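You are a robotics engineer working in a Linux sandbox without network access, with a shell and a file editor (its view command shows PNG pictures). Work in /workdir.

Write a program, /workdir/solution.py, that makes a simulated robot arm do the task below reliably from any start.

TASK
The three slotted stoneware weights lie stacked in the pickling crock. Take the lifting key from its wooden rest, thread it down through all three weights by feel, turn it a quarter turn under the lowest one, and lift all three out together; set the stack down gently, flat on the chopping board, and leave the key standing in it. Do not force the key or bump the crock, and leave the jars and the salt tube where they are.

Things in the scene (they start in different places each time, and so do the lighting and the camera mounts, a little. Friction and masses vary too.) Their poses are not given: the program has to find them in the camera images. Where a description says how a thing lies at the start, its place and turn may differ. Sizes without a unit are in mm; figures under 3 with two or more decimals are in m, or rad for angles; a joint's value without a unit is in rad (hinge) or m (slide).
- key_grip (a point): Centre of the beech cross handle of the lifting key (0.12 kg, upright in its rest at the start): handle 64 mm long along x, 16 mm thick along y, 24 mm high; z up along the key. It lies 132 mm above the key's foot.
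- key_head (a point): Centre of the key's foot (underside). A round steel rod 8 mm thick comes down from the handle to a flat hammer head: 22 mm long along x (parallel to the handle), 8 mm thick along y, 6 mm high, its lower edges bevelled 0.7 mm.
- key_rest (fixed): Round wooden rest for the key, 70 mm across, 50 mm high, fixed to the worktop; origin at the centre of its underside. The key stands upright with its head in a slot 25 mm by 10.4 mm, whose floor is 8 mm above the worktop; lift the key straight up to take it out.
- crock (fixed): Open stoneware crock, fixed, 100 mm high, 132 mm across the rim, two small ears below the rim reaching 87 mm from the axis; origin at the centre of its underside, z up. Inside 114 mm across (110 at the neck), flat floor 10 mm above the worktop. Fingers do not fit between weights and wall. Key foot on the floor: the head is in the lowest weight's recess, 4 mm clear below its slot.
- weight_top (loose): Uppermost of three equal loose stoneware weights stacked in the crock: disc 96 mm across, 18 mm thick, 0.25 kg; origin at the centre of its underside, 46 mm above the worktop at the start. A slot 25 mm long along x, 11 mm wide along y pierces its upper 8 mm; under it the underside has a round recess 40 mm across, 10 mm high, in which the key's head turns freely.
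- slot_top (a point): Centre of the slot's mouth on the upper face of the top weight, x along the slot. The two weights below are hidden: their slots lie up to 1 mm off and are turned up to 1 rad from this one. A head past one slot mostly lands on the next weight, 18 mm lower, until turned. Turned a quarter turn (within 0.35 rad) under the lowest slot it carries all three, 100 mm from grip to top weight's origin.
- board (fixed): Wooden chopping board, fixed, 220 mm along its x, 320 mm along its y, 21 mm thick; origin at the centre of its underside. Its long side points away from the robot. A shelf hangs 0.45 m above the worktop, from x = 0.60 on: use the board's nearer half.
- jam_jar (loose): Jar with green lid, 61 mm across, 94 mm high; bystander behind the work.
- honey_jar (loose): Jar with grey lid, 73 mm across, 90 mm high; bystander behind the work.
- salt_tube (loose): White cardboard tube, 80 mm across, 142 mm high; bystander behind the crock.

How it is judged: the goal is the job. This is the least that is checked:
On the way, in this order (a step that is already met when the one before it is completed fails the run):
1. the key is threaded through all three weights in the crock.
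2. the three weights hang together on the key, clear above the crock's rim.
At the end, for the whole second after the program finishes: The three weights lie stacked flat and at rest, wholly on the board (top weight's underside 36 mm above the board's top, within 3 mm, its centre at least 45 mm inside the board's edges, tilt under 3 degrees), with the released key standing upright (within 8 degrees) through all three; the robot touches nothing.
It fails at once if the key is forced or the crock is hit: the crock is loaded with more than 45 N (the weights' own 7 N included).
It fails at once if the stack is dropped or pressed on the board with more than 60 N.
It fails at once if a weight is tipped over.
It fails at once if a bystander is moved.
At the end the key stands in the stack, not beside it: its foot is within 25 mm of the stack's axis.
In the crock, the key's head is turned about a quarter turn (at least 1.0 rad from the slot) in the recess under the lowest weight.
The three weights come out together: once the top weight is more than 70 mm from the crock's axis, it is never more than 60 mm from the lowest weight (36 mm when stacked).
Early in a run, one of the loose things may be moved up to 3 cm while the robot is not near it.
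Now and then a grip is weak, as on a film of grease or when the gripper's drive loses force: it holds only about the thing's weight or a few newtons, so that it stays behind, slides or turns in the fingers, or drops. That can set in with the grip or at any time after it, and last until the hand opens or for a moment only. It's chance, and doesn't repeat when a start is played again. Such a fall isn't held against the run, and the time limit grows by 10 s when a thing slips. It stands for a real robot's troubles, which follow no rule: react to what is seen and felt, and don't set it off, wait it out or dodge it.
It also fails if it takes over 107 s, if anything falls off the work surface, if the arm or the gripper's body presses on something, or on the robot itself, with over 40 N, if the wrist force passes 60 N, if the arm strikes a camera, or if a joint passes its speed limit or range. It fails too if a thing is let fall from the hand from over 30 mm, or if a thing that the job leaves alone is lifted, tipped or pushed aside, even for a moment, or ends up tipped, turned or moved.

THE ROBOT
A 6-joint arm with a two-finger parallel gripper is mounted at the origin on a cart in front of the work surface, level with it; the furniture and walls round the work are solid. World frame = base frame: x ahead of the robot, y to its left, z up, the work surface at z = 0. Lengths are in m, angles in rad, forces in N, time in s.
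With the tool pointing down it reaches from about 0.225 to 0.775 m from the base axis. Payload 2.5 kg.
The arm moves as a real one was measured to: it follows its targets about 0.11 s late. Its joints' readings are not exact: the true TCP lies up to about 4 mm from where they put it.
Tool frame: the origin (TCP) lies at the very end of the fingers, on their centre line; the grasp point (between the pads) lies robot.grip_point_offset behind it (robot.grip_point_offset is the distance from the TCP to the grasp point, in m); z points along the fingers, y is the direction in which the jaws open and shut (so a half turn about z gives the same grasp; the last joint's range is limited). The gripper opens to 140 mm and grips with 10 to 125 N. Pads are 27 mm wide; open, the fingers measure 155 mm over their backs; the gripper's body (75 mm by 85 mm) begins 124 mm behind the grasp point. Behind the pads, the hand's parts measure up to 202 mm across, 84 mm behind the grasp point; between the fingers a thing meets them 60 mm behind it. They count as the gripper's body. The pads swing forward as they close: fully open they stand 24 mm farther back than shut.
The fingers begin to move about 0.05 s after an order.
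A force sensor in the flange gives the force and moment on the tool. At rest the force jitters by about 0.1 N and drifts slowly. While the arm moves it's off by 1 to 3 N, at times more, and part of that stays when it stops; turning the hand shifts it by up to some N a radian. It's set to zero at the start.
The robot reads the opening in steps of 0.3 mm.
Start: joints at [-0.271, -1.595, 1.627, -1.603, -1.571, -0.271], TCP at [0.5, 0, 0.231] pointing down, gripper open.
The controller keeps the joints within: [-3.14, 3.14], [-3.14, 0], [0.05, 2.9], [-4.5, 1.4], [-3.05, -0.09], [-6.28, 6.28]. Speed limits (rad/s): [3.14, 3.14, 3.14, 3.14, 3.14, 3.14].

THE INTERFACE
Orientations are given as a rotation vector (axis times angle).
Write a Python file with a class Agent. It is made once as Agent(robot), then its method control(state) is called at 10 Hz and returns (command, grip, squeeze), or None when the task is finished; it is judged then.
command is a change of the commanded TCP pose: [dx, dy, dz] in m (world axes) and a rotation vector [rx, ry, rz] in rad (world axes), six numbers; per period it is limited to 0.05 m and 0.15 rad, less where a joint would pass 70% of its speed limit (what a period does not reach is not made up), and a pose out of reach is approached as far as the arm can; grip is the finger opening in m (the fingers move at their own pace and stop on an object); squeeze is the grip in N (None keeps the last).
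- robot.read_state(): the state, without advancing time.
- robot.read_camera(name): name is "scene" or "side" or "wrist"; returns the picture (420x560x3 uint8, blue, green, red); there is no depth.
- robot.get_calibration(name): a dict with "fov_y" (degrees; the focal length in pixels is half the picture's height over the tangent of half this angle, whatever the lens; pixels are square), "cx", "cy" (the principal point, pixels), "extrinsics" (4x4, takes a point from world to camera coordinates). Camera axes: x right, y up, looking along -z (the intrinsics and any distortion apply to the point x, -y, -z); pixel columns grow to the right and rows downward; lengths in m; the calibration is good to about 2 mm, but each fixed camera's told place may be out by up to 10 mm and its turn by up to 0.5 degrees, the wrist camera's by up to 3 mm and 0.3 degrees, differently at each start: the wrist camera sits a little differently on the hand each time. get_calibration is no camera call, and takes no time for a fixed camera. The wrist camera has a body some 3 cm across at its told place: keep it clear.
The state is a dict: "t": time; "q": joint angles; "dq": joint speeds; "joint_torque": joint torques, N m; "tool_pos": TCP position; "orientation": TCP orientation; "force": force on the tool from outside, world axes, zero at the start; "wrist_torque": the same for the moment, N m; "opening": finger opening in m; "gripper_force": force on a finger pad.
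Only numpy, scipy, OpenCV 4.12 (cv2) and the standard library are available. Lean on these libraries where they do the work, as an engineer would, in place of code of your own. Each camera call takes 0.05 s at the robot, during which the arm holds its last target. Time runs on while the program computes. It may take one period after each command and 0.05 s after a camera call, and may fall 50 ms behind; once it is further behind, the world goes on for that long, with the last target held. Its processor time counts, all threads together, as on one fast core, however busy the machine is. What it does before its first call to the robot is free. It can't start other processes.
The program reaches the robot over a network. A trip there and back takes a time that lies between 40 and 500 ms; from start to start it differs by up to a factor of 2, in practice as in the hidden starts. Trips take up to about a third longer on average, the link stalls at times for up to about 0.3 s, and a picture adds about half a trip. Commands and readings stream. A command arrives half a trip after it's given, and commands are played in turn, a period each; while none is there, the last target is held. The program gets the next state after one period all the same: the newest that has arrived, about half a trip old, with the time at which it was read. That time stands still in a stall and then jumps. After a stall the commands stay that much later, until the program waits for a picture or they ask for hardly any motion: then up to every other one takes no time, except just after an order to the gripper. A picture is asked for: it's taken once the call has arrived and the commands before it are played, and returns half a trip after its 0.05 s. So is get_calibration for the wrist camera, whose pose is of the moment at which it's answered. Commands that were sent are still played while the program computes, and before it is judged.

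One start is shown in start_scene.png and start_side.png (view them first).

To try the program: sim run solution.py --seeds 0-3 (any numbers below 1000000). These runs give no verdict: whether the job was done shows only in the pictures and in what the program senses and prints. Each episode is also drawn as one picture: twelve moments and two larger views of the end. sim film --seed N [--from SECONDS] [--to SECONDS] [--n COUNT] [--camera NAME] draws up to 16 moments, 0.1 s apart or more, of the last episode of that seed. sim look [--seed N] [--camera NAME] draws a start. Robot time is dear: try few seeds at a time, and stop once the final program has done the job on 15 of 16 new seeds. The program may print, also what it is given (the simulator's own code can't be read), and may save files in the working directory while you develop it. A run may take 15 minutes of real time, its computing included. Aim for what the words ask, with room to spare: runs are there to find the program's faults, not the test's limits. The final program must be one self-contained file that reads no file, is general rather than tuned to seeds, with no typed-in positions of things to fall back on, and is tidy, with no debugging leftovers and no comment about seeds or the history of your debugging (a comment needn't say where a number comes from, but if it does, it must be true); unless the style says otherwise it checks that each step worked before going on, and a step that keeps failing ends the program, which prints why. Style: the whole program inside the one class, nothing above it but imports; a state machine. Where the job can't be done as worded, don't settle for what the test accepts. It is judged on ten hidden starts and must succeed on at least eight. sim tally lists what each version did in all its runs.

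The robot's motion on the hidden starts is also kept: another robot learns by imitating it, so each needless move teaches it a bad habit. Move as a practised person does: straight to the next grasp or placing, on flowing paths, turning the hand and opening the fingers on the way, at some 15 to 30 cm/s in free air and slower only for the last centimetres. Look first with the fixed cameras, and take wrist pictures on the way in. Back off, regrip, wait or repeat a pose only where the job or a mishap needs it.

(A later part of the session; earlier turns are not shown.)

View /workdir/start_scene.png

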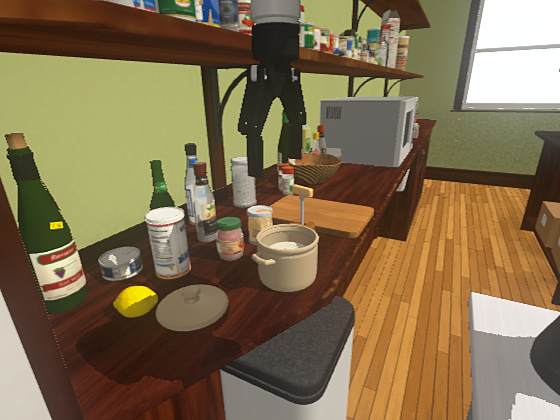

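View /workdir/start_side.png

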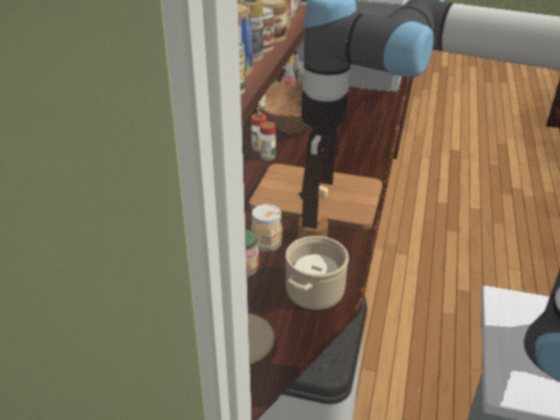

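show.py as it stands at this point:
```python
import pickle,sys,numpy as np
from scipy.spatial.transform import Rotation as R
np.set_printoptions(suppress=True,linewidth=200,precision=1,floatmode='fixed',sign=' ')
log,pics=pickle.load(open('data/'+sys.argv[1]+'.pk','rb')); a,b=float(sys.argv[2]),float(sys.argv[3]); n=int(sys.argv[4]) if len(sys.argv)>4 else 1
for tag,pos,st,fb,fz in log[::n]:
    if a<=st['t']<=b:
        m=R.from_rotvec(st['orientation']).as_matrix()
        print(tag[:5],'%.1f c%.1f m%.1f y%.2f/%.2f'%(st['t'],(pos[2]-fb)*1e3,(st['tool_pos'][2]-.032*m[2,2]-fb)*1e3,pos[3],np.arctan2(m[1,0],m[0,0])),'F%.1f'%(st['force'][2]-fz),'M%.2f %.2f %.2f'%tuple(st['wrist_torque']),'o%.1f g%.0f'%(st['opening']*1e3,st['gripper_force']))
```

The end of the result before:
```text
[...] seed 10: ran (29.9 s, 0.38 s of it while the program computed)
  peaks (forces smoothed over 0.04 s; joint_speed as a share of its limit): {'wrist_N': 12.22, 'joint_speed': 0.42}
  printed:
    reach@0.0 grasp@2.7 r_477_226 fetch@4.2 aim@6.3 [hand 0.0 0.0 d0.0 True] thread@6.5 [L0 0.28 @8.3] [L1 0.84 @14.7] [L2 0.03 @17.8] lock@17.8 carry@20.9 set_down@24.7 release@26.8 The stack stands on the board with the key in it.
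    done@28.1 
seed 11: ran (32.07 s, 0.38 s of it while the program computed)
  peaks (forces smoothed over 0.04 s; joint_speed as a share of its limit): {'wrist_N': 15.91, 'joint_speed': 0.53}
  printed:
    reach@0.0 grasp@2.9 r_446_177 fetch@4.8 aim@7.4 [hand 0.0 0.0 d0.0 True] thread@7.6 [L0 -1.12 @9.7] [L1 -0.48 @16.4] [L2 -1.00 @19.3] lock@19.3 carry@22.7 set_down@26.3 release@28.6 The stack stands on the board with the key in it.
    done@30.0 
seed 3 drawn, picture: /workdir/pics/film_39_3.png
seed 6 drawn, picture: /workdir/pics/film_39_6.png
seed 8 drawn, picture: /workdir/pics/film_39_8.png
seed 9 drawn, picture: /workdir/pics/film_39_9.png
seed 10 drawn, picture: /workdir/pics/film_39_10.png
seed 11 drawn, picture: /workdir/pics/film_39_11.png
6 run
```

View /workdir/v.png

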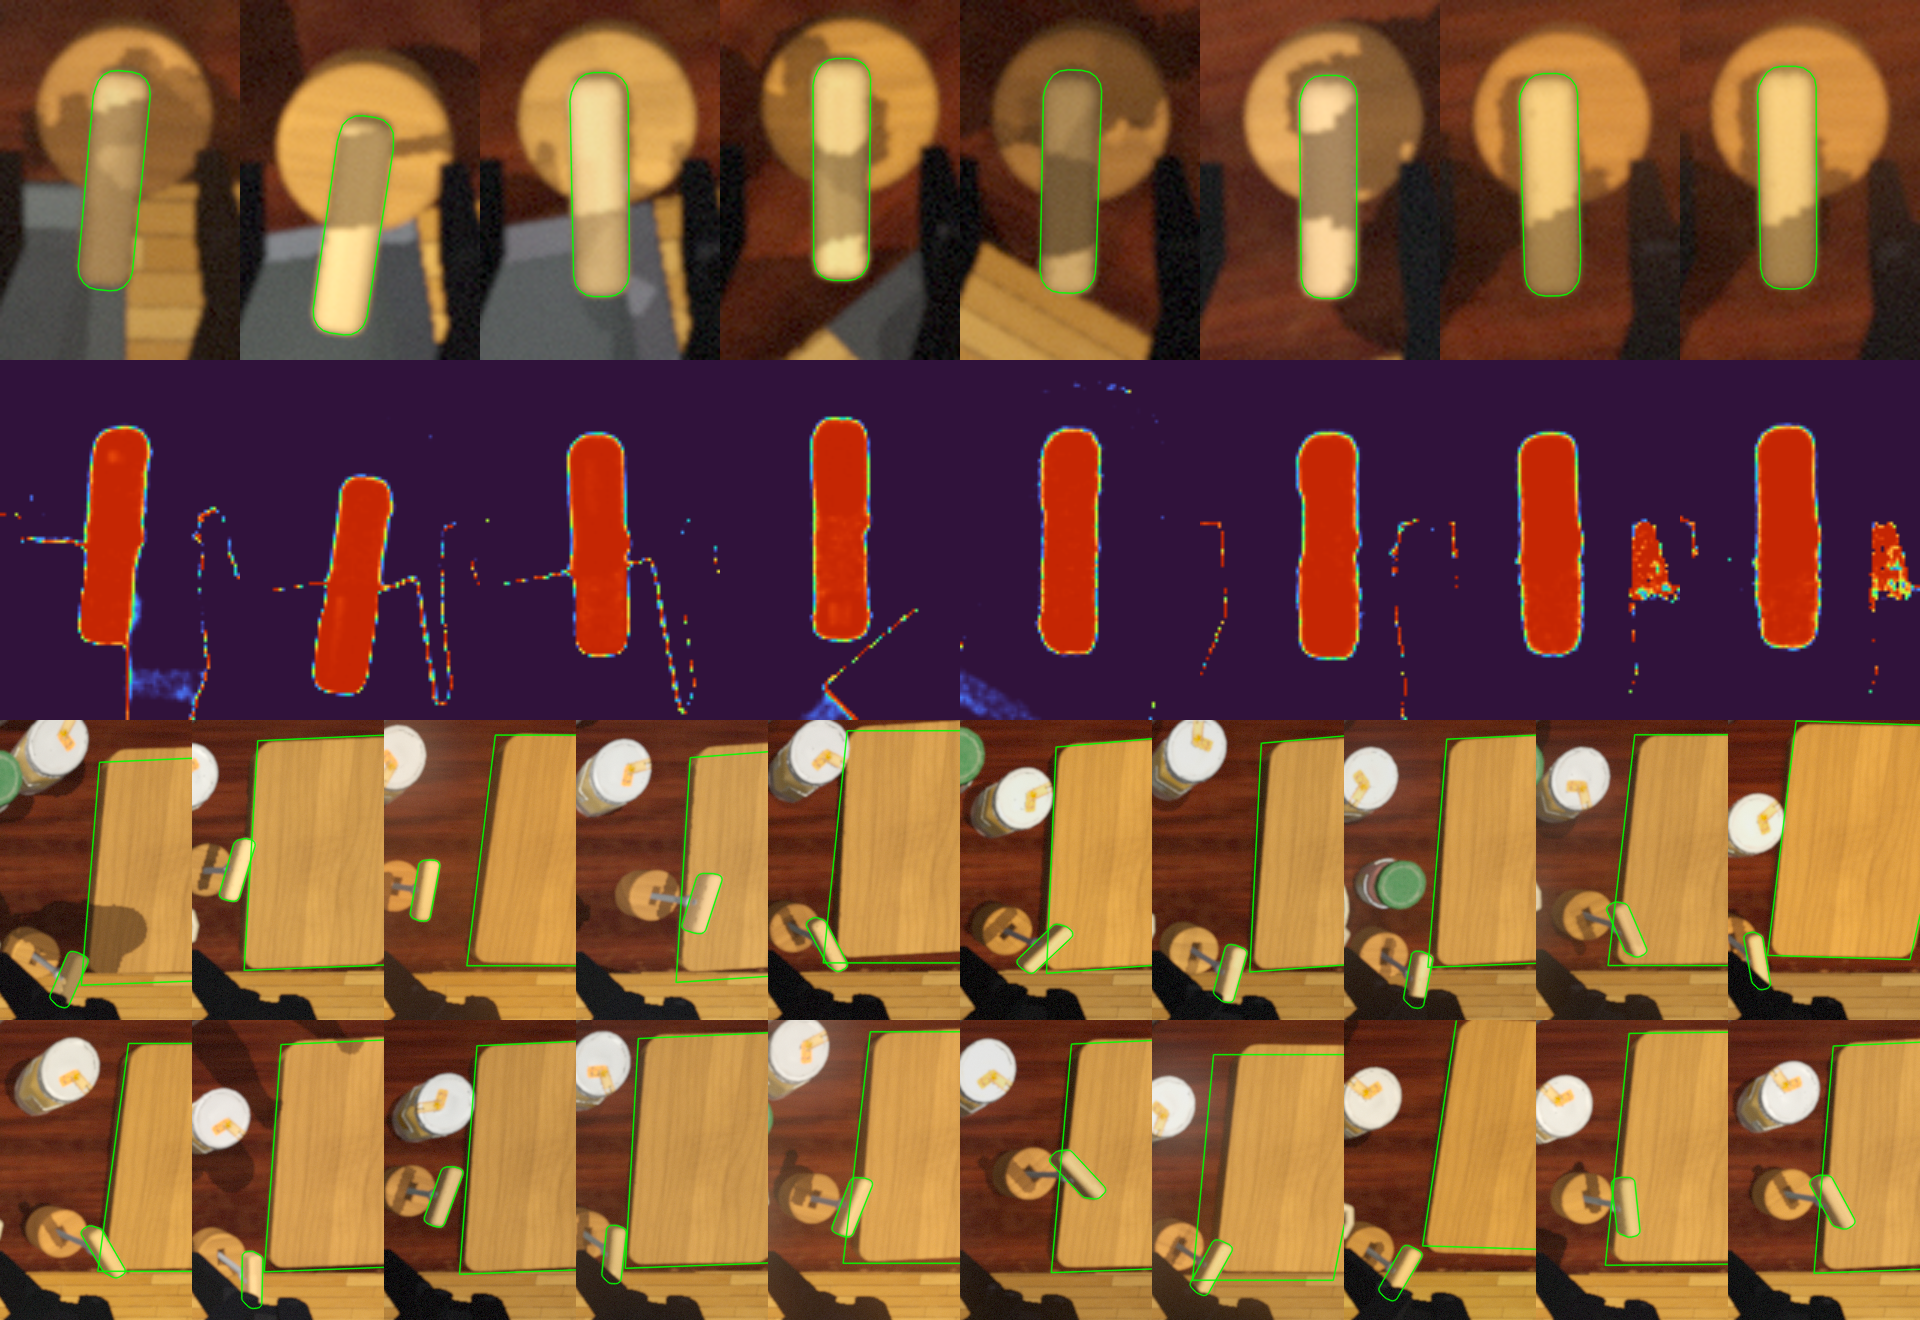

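```bash
cd /workdir; python3 show.py r_566_150 3.7 13.5; echo; python3 show.py r_501_205 5.7 15.5
```

View /workdir/pics/film_39_3.png

```text
grasp 3.7 c8.0 m8.0 y-0.22/-0.22 F-0.8 M0.04 0.16 -0.00 o41.0 g0
fetch 3.8 c8.9 m8.0 y-0.22/-0.22 F11.3 M0.29 0.02 0.03 o14.9 g38
fetch 3.9 c14.0 m8.2 y-0.22/-0.22 F0.7 M0.02 0.10 -0.01 o14.6 g50
fetch 4.0 c24.8 m8.2 y-0.22/-0.22 F-0.7 M-0.03 0.07 -0.01 o14.6 g49
regri 4.1 c24.8 m9.1 y-0.22/-0.22 F-1.6 M0.05 0.20 -0.00 o15.9 g5
regri 4.2 c24.8 m13.7 y-0.22/-0.22 F-1.9 M0.03 0.18 0.01 o15.9 g3
regri 4.3 c9.3 m5.9 y-0.22/-0.22 F0.1 M0.08 0.14 -0.01 o15.9 g3
regri 4.8 c9.3 m9.3 y-0.22/-0.22 F-0.5 M0.05 0.15 -0.01 o15.9 g3
regri 4.8 c9.3 m9.3 y-0.22/-0.22 F-0.6 M0.04 0.17 -0.01 o23.7 g0
regri 5.0 c9.3 m9.3 y-0.22/-0.22 F-0.2 M0.02 0.17 -0.00 o28.1 g0
grasp 5.0 c7.3 m8.6 y-0.22/-0.22 F-0.4 M0.02 0.17 -0.01 o28.1 g0
grasp 5.5 c1.8 m8.6 y-0.22/-0.22 F-1.0 M0.03 0.17 -0.01 o28.1 g0
grasp 5.6 c-4.9 m8.4 y-0.22/-0.22 F-0.2 M0.03 0.16 0.00 o28.1 g0
grasp 5.7 c-8.1 m7.0 y-0.22/-0.22 F0.7 M0.03 0.15 -0.01 o28.1 g0
grasp 5.8 c-8.2 m2.5 y-0.22/-0.22 F0.7 M0.03 0.14 -0.00 o28.1 g0
grasp 5.9 c-8.2 m-3.8 y-0.22/-0.22 F-1.5 M0.04 0.17 0.00 o28.1 g0
grasp 6.0 c-8.2 m-7.1 y-0.22/-0.22 F-1.0 M0.04 0.16 -0.00 o28.1 g0
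grasp 6.1 c-8.2 m-8.1 y-0.22/-0.22 F-0.4 M0.04 0.16 -0.01 o20.0 g0
fetch 6.2 c8.9 m8.2 y-0.22/-0.22 F1.7 M0.07 0.12 -0.00 o14.6 g49
fetch 6.3 c14.0 m8.2 y-0.22/-0.22 F1.4 M0.06 0.13 0.01 o14.6 g49
fetch 6.4 c24.8 m8.3 y-0.22/-0.22 F-1.4 M0.03 0.12 0.01 o14.6 g49
fetch 6.5 c40.7 m9.3 y-0.22/-0.22 F-2.1 M0.05 0.21 0.01 o14.6 g49
fetch 6.6 c59.2 m14.2 y-0.22/-0.22 F-2.3 M0.05 0.21 0.01 o14.6 g49
fetch 6.7 c77.6 m24.4 y-0.22/-0.22 F-2.6 M0.04 0.21 -0.01 o14.6 g49
fetch 6.8 c92.9 m38.1 y-0.22/-0.22 F-2.4 M0.05 0.20 -0.01 o14.6 g49
fetch 6.9 c103.0 m55.8 y-0.23/-0.22 F-3.0 M0.05 0.20 -0.01 o14.6 g49
fetch 7.0 c107.4 m73.9 y-0.25/-0.22 F-1.9 M0.04 0.18 -0.01 o14.6 g49
fetch 7.1 c108.0 m90.5 y-0.29/-0.22 F-0.8 M-0.06 0.11 -0.02 o14.6 g49
fetch 7.2 c108.0 m100.2 y-0.33/-0.23 F-1.6 M-0.17 0.03 -0.02 o14.6 g49
fetch 7.3 c108.0 m105.9 y-0.37/-0.25 F-1.9 M-0.14 0.05 -0.02 o14.6 g49
fetch 7.3 c106.6 m106.9 y-0.40/-0.27 F-1.5 M-0.04 0.09 -0.02 o14.6 g49
fetch 7.5 c99.6 m108.1 y-0.42/-0.32 F-1.6 M0.51 0.48 0.03 o15.6 g13
fetch 7.6 c88.9 m108.1 y-0.42/-0.34 F-3.3 M-0.27 -0.10 -0.03 o14.2 g56
fetch 7.7 c80.5 m107.7 y-0.42/-0.37 F-0.7 M0.13 0.19 -0.00 o14.2 g55
fetch 7.8 c78.0 m105.2 y-0.42/-0.40 F-1.7 M0.20 0.26 0.00 o12.2 g120
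fetch 7.9 c78.0 m98.2 y-0.42/-0.41 F-0.3 M0.18 0.26 0.00 o12.2 g120
aim 8.0 c78.0 m89.4 y-0.42/-0.42 F-1.6 M0.13 0.22 0.00 o12.2 g120
aim 8.1 c78.0 m81.3 y-0.42/-0.42 F-2.0 M0.08 0.20 -0.00 o12.2 g120
regri 8.2 c71.5 m71.9 y-0.42/-0.42 F0.0 M0.07 0.18 -0.01 o12.2 g120
regri 8.7 c71.5 m71.4 y-0.42/-0.42 F0.5 M0.07 0.18 -0.01 o12.2 g120
regri 8.8 c71.7 m71.7 y-0.42/-0.42 F0.8 M0.06 0.18 -0.01 o12.2 g120
regri 9.2 c71.2 m71.7 y-0.42/-0.42 F0.4 M0.06 0.17 -0.00 o12.2 g120
regri 9.3 c71.0 m71.7 y-0.42/-0.42 F0.4 M0.07 0.18 -0.01 o12.2 g120
regri 9.4 c71.0 m71.5 y-0.42/-0.42 F0.5 M0.08 0.17 -0.01 o12.2 g120
regri 9.5 c68.8 m71.2 y-0.42/-0.42 F0.8 M0.06 0.18 -0.00 o12.2 g120
regri 9.6 c68.6 m71.0 y-0.42/-0.42 F0.8 M0.07 0.17 -0.00 o12.2 g120
regri 9.7 c68.2 m70.6 y-0.42/-0.42 F1.4 M0.06 0.16 -0.01 o12.2 g120
regri 9.8 c66.7 m69.1 y-0.42/-0.42 F0.7 M0.08 0.18 -0.01 o12.2 g120
regri 9.9 c66.1 m68.5 y-0.42/-0.42 F1.3 M0.07 0.17 -0.01 o12.2 g120
regri 10.0 c65.6 m68.0 y-0.42/-0.42 F1.1 M0.08 0.16 -0.00 o12.2 g120
regri 10.1 c64.5 m66.9 y-0.42/-0.42 F0.5 M0.08 0.17 0.00 o12.2 g120
regri 10.2 c63.7 m66.1 y-0.42/-0.42 F1.0 M0.07 0.17 -0.01 o12.2 g120
regri 10.3 c63.1 m65.5 y-0.42/-0.42 F0.9 M0.07 0.17 0.00 o12.2 g120
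regri 10.4 c62.2 m64.6 y-0.42/-0.42 F0.6 M0.07 0.19 -0.01 o12.2 g120
regri 10.5 c61.4 m63.8 y-0.42/-0.42 F1.1 M0.08 0.18 -0.01 o12.2 g120
regri 10.6 c60.8 m63.2 y-0.42/-0.42 F3.2 M0.09 0.20 -0.00 o12.2 g121
regri 10.7 c62.8 m62.8 y-0.42/-0.42 F8.6 M0.16 0.46 -0.01 o12.2 g121
regri 10.8 c62.8 m62.4 y-0.42/-0.42 F14.8 M0.25 0.76 -0.01 o12.2 g122
regri 10.9 c62.8 m62.0 y-0.42/-0.42 F1.8 M0.06 0.20 -0.00 o18.3 g0
regri 11.0 c62.8 m62.3 y-0.42/-0.42 F2.2 M0.06 0.14 0.00 o35.9 g0
regri 11.1 c62.8 m62.7 y-0.42/-0.42 F1.7 M0.07 0.14 -0.01 o35.9 g0
grasp 11.2 c44.6 m46.1 y-0.42/-0.42 F1.5 M0.06 0.14 -0.01 o35.9 g0
grasp 11.7 c38.0 m46.1 y-0.42/-0.42 F1.9 M0.06 0.14 0.00 o35.9 g0
grasp 11.7 c29.3 m45.9 y-0.42/-0.42 F2.0 M0.06 0.15 -0.01 o35.9 g0
grasp 11.8 c23.9 m43.9 y-0.42/-0.42 F2.0 M0.06 0.14 -0.01 o35.9 g0
grasp 11.9 c23.1 m38.2 y-0.42/-0.42 F2.0 M0.07 0.14 0.01 o35.9 g0
grasp 12.1 c23.1 m30.5 y-0.42/-0.42 F1.5 M0.06 0.16 -0.01 o35.9 g0
grasp 12.1 c23.1 m25.4 y-0.42/-0.42 F1.4 M0.08 0.16 0.00 o35.9 g0
grasp 12.2 c23.1 m23.4 y-0.42/-0.42 F1.9 M0.06 0.15 -0.00 o28.1 g0
threa 12.3 c46.4 m46.2 y-0.42/-0.42 F4.8 M0.13 0.35 -0.00 o14.6 g50
threa 12.4 c47.5 m46.2 y-0.42/-0.42 F5.2 M0.12 0.36 -0.01 o14.6 g50
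threa 12.6 c47.8 m46.2 y-0.42/-0.42 F4.1 M0.11 0.32 -0.01 o14.6 g50
threa 12.7 c46.7 m46.4 y-0.42/-0.42 F0.4 M0.07 0.17 0.00 o14.6 g49
threa 12.8 c46.0 m47.2 y-0.42/-0.42 F0.7 M0.06 0.16 -0.01 o14.6 g49
threa 12.8 c46.0 m47.5 y-0.42/-0.42 F1.1 M0.08 0.18 -0.00 o14.6 g49
threa 12.9 c45.5 m46.7 y-0.42/-0.42 F0.2 M0.07 0.18 -0.00 o14.6 g49
threa 13.1 c45.5 m46.2 y-0.47/-0.42 F4.1 M0.13 0.31 -0.00 o14.6 g50
threa 13.2 c45.5 m46.2 y-0.52/-0.42 F4.9 M0.15 0.43 -0.01 o14.6 g50
threa 13.2 c45.5 m46.1 y-0.57/-0.42 F8.2 M0.20 0.59 0.00 o14.6 g50
threa 13.3 c45.5 m46.1 y-0.62/-0.45 F8.9 M0.10 0.21 0.01 o14.6 g50
threa 13.4 c45.5 m46.1 y-0.67/-0.49 F8.4 M0.04 0.05 0.01 o14.6 g50

fetch 5.8 c108.0 m76.7 y0.59/0.47 F-1.6 M-0.01 -0.02 -0.02 o14.6 g49
fetch 5.9 c108.0 m89.4 y0.67/0.47 F-2.2 M0.02 -0.01 -0.02 o14.6 g49
fetch 6.0 c108.0 m101.6 y0.76/0.49 F-1.1 M-0.14 -0.02 -0.02 o15.6 g12
fetch 6.1 c108.0 m106.3 y0.85/0.53 F-2.0 M-0.14 0.03 0.00 o14.2 g55
fetch 6.2 c108.0 m107.6 y0.93/0.58 F-2.1 M-0.15 -0.01 -0.02 o14.2 g55
fetch 6.3 c107.1 m107.8 y0.98/0.66 F-1.5 M-0.07 -0.01 -0.01 o12.2 g121
fetch 6.4 c100.8 m107.9 y1.01/0.76 F-2.6 M-0.00 -0.02 -0.03 o12.2 g121
fetch 6.5 c90.3 m107.9 y1.01/0.84 F-2.2 M0.08 -0.02 -0.02 o12.2 g121
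fetch 6.6 c81.3 m107.9 y1.01/0.91 F-2.6 M0.18 -0.04 -0.02 o12.2 g121
fetch 6.7 c78.1 m106.3 y1.01/0.97 F-0.7 M0.17 -0.02 -0.02 o12.2 g121
fetch 6.8 c78.0 m100.7 y1.01/1.00 F-0.9 M0.15 -0.03 -0.03 o12.2 g121
aim 6.9 c78.0 m91.3 y1.01/1.01 F-1.5 M0.06 -0.01 -0.02 o12.2 g121
aim 7.0 c78.0 m84.0 y1.01/1.01 F-2.2 M0.01 -0.00 -0.03 o12.2 g121
regri 7.1 c69.9 m70.8 y1.01/1.01 F0.0 M-0.02 -0.00 -0.03 o12.2 g121
regri 7.7 c69.9 m69.8 y1.01/1.01 F0.3 M-0.00 -0.02 -0.04 o12.2 g121
regri 7.8 c67.5 m69.9 y1.01/1.01 F0.2 M-0.01 -0.00 -0.03 o12.2 g121
regri 8.4 c67.5 m69.9 y1.01/1.01 F0.1 M-0.01 -0.02 -0.03 o12.2 g121
regri 8.6 c67.5 m69.9 y1.01/1.01 F-0.0 M-0.00 -0.02 -0.03 o12.2 g121
regri 8.7 c66.9 m69.3 y1.01/1.01 F0.3 M-0.01 -0.03 -0.04 o12.2 g121
regri 8.8 c65.4 m67.8 y1.01/1.01 F0.2 M0.00 0.01 -0.03 o12.2 g121
regri 8.9 c65.0 m67.4 y1.01/1.01 F0.4 M0.00 -0.01 -0.04 o12.2 g121
regri 9.0 c64.9 m67.3 y1.01/1.01 F0.5 M-0.01 -0.01 -0.04 o12.2 g121
regri 9.1 c64.2 m66.6 y1.01/1.01 F0.2 M-0.01 -0.00 -0.02 o12.2 g121
regri 9.2 c63.1 m65.5 y1.01/1.01 F0.9 M-0.01 0.00 -0.03 o12.2 g121
regri 9.3 c62.6 m65.0 y1.01/1.01 F1.0 M-0.02 0.00 -0.03 o12.2 g121
regri 9.3 c62.4 m64.8 y1.01/1.01 F1.1 M-0.01 -0.00 -0.04 o12.2 g121
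regri 9.4 c61.7 m64.1 y1.01/1.01 F0.8 M-0.01 -0.00 -0.03 o12.2 g121
regri 9.6 c60.7 m63.1 y1.01/1.01 F0.9 M-0.00 -0.00 -0.02 o12.2 g121
regri 9.7 c60.2 m62.6 y1.01/1.01 F0.5 M-0.01 0.00 -0.03 o12.2 g121
regri 9.7 c59.9 m62.3 y1.01/1.01 F1.3 M-0.01 0.00 -0.02 o12.2 g121
regri 9.9 c59.1 m61.5 y1.01/1.01 F1.6 M-0.02 0.01 -0.03 o12.2 g121
regri 10.0 c58.3 m60.7 y1.01/1.01 F0.7 M-0.01 -0.00 -0.02 o12.2 g121
regri 10.1 c57.7 m60.1 y1.01/1.01 F0.5 M-0.01 -0.02 -0.04 o12.2 g121
regri 10.2 c57.3 m59.7 y1.01/1.01 F0.8 M0.00 -0.01 -0.04 o12.2 g121
regri 10.2 c56.7 m59.1 y1.01/1.01 F0.6 M-0.00 -0.00 -0.03 o12.2 g121
regri 10.4 c55.9 m58.3 y1.01/1.01 F0.0 M-0.01 -0.01 -0.03 o12.2 g121
regri 10.4 c55.4 m57.8 y1.01/1.01 F0.5 M-0.01 -0.01 -0.05 o12.2 g121
regri 10.6 c54.8 m57.2 y1.01/1.01 F0.3 M-0.00 -0.01 -0.04 o12.2 g121
regri 10.7 c54.1 m56.5 y1.01/1.01 F0.1 M-0.00 -0.01 -0.04 o12.2 g121
regri 10.8 c53.4 m55.8 y1.01/1.01 F0.9 M-0.01 -0.01 -0.03 o12.2 g121
regri 10.9 c52.8 m55.2 y1.01/1.01 F1.1 M-0.00 -0.00 -0.04 o12.2 g121
regri 11.0 c52.3 m54.7 y1.01/1.01 F0.8 M-0.00 -0.01 -0.04 o12.2 g121
regri 11.1 c51.6 m54.0 y1.01/1.01 F0.4 M-0.01 -0.01 -0.03 o12.2 g121
regri 11.2 c50.9 m53.3 y1.01/1.01 F0.5 M-0.01 -0.00 -0.04 o12.2 g121
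regri 11.3 c50.4 m52.8 y1.01/1.01 F0.8 M-0.01 -0.00 -0.04 o12.2 g121
regri 11.4 c49.8 m52.2 y1.01/1.01 F0.9 M-0.01 -0.01 -0.04 o12.2 g121
regri 11.5 c49.1 m51.5 y1.01/1.01 F1.0 M-0.01 -0.01 -0.04 o12.2 g121
regri 11.6 c48.5 m50.9 y1.01/1.01 F0.8 M-0.01 -0.01 -0.03 o12.2 g121
regri 11.7 c47.9 m50.3 y1.01/1.01 F0.7 M-0.01 0.00 -0.03 o12.2 g121
regri 11.7 c47.4 m49.8 y1.01/1.01 F0.3 M-0.00 -0.01 -0.03 o12.2 g121
regri 11.8 c46.7 m49.1 y1.01/1.01 F0.4 M-0.01 -0.01 -0.03 o12.2 g121
regri 12.0 c46.0 m48.4 y1.01/1.01 F0.5 M0.00 -0.02 -0.02 o12.2 g121
regri 12.1 c45.4 m47.8 y1.01/1.01 F-0.1 M-0.01 -0.02 -0.03 o12.2 g121
regri 12.2 c44.8 m47.2 y1.01/1.01 F0.3 M-0.00 -0.02 -0.03 o12.2 g121
regri 12.2 c44.3 m46.7 y1.01/1.01 F0.2 M0.00 -0.00 -0.03 o12.2 g121
regri 12.4 c43.5 m45.9 y1.01/1.01 F0.9 M-0.01 -0.01 -0.04 o12.2 g121
regri 12.4 c43.0 m45.4 y1.01/1.01 F0.7 M-0.01 0.00 -0.03 o12.2 g121
regri 12.6 c42.4 m44.8 y1.01/1.01 F3.5 M0.06 0.20 -0.03 o12.2 g121
regri 12.7 c44.6 m44.6 y1.01/1.01 F9.6 M0.16 0.47 -0.03 o12.2 g122
regri 12.8 c44.6 m44.4 y1.01/1.01 F16.1 M0.35 1.02 -0.04 o12.2 g123
regri 12.9 c44.6 m44.2 y1.01/1.01 F21.9 M0.49 1.46 -0.03 o12.2 g123
regri 13.0 c44.6 m43.7 y1.01/1.01 F2.0 M-0.01 -0.03 -0.03 o22.0 g0
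regri 13.1 c44.6 m44.3 y1.01/1.01 F1.9 M-0.01 -0.02 -0.03 o28.1 g0
grasp 13.2 c41.8 m42.5 y1.01/1.01 F1.9 M-0.01 -0.02 -0.04 o28.1 g0
grasp 13.8 c38.8 m42.6 y1.01/1.01 F1.8 M0.00 -0.01 -0.03 o28.1 g0
grasp 13.9 c36.4 m42.6 y1.01/1.01 F1.6 M-0.00 -0.01 -0.03 o28.1 g0
grasp 14.0 c36.0 m42.3 y1.01/1.01 F1.9 M-0.00 -0.01 -0.02 o28.1 g0
grasp 14.1 c36.0 m41.2 y1.01/1.01 F2.3 M0.01 -0.01 -0.03 o28.1 g0
grasp 14.2 c36.0 m38.7 y1.01/1.01 F1.4 M0.00 -0.02 -0.05 o28.1 g0
grasp 14.3 c36.0 m36.7 y1.01/1.01 F0.9 M-0.00 -0.00 -0.03 o28.1 g0
grasp 14.4 c36.0 m36.1 y1.01/1.01 F1.3 M-0.02 -0.05 -0.04 o15.9 g1
threa 14.5 c46.4 m46.2 y1.01/1.01 F3.8 M0.05 0.15 -0.04 o14.6 g49
threa 14.6 c47.5 m46.2 y1.01/1.01 F4.0 M0.06 0.18 -0.03 o14.6 g49
threa 14.7 c47.9 m46.2 y1.01/1.01 F3.9 M0.06 0.19 -0.03 o14.6 g49
threa 14.8 c46.9 m46.3 y1.01/1.01 F2.1 M0.01 0.05 -0.04 o14.6 g49
threa 14.9 c46.1 m46.5 y1.01/1.01 F0.2 M0.00 -0.01 -0.03 o14.6 g49
threa 15.0 c46.0 m47.3 y1.01/1.01 F0.8 M-0.02 -0.00 -0.03 o14.6 g49
threa 15.1 c46.0 m47.6 y1.01/1.01 F0.2 M-0.01 -0.03 -0.03 o14.6 g49
threa 15.2 c45.7 m46.9 y1.01/1.01 F0.4 M0.01 0.00 -0.04 o14.6 g49
threa 15.3 c45.6 m46.2 y0.96/1.01 F4.0 M0.03 0.25 -0.03 o14.6 g49
threa 15.4 c45.6 m46.2 y0.91/1.01 F4.9 M0.04 0.29 -0.02 o14.6 g49
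threa 15.5 c45.6 m46.2 y0.86/1.01 F5.4 M0.07 0.39 -0.02 o14.6 g50
```

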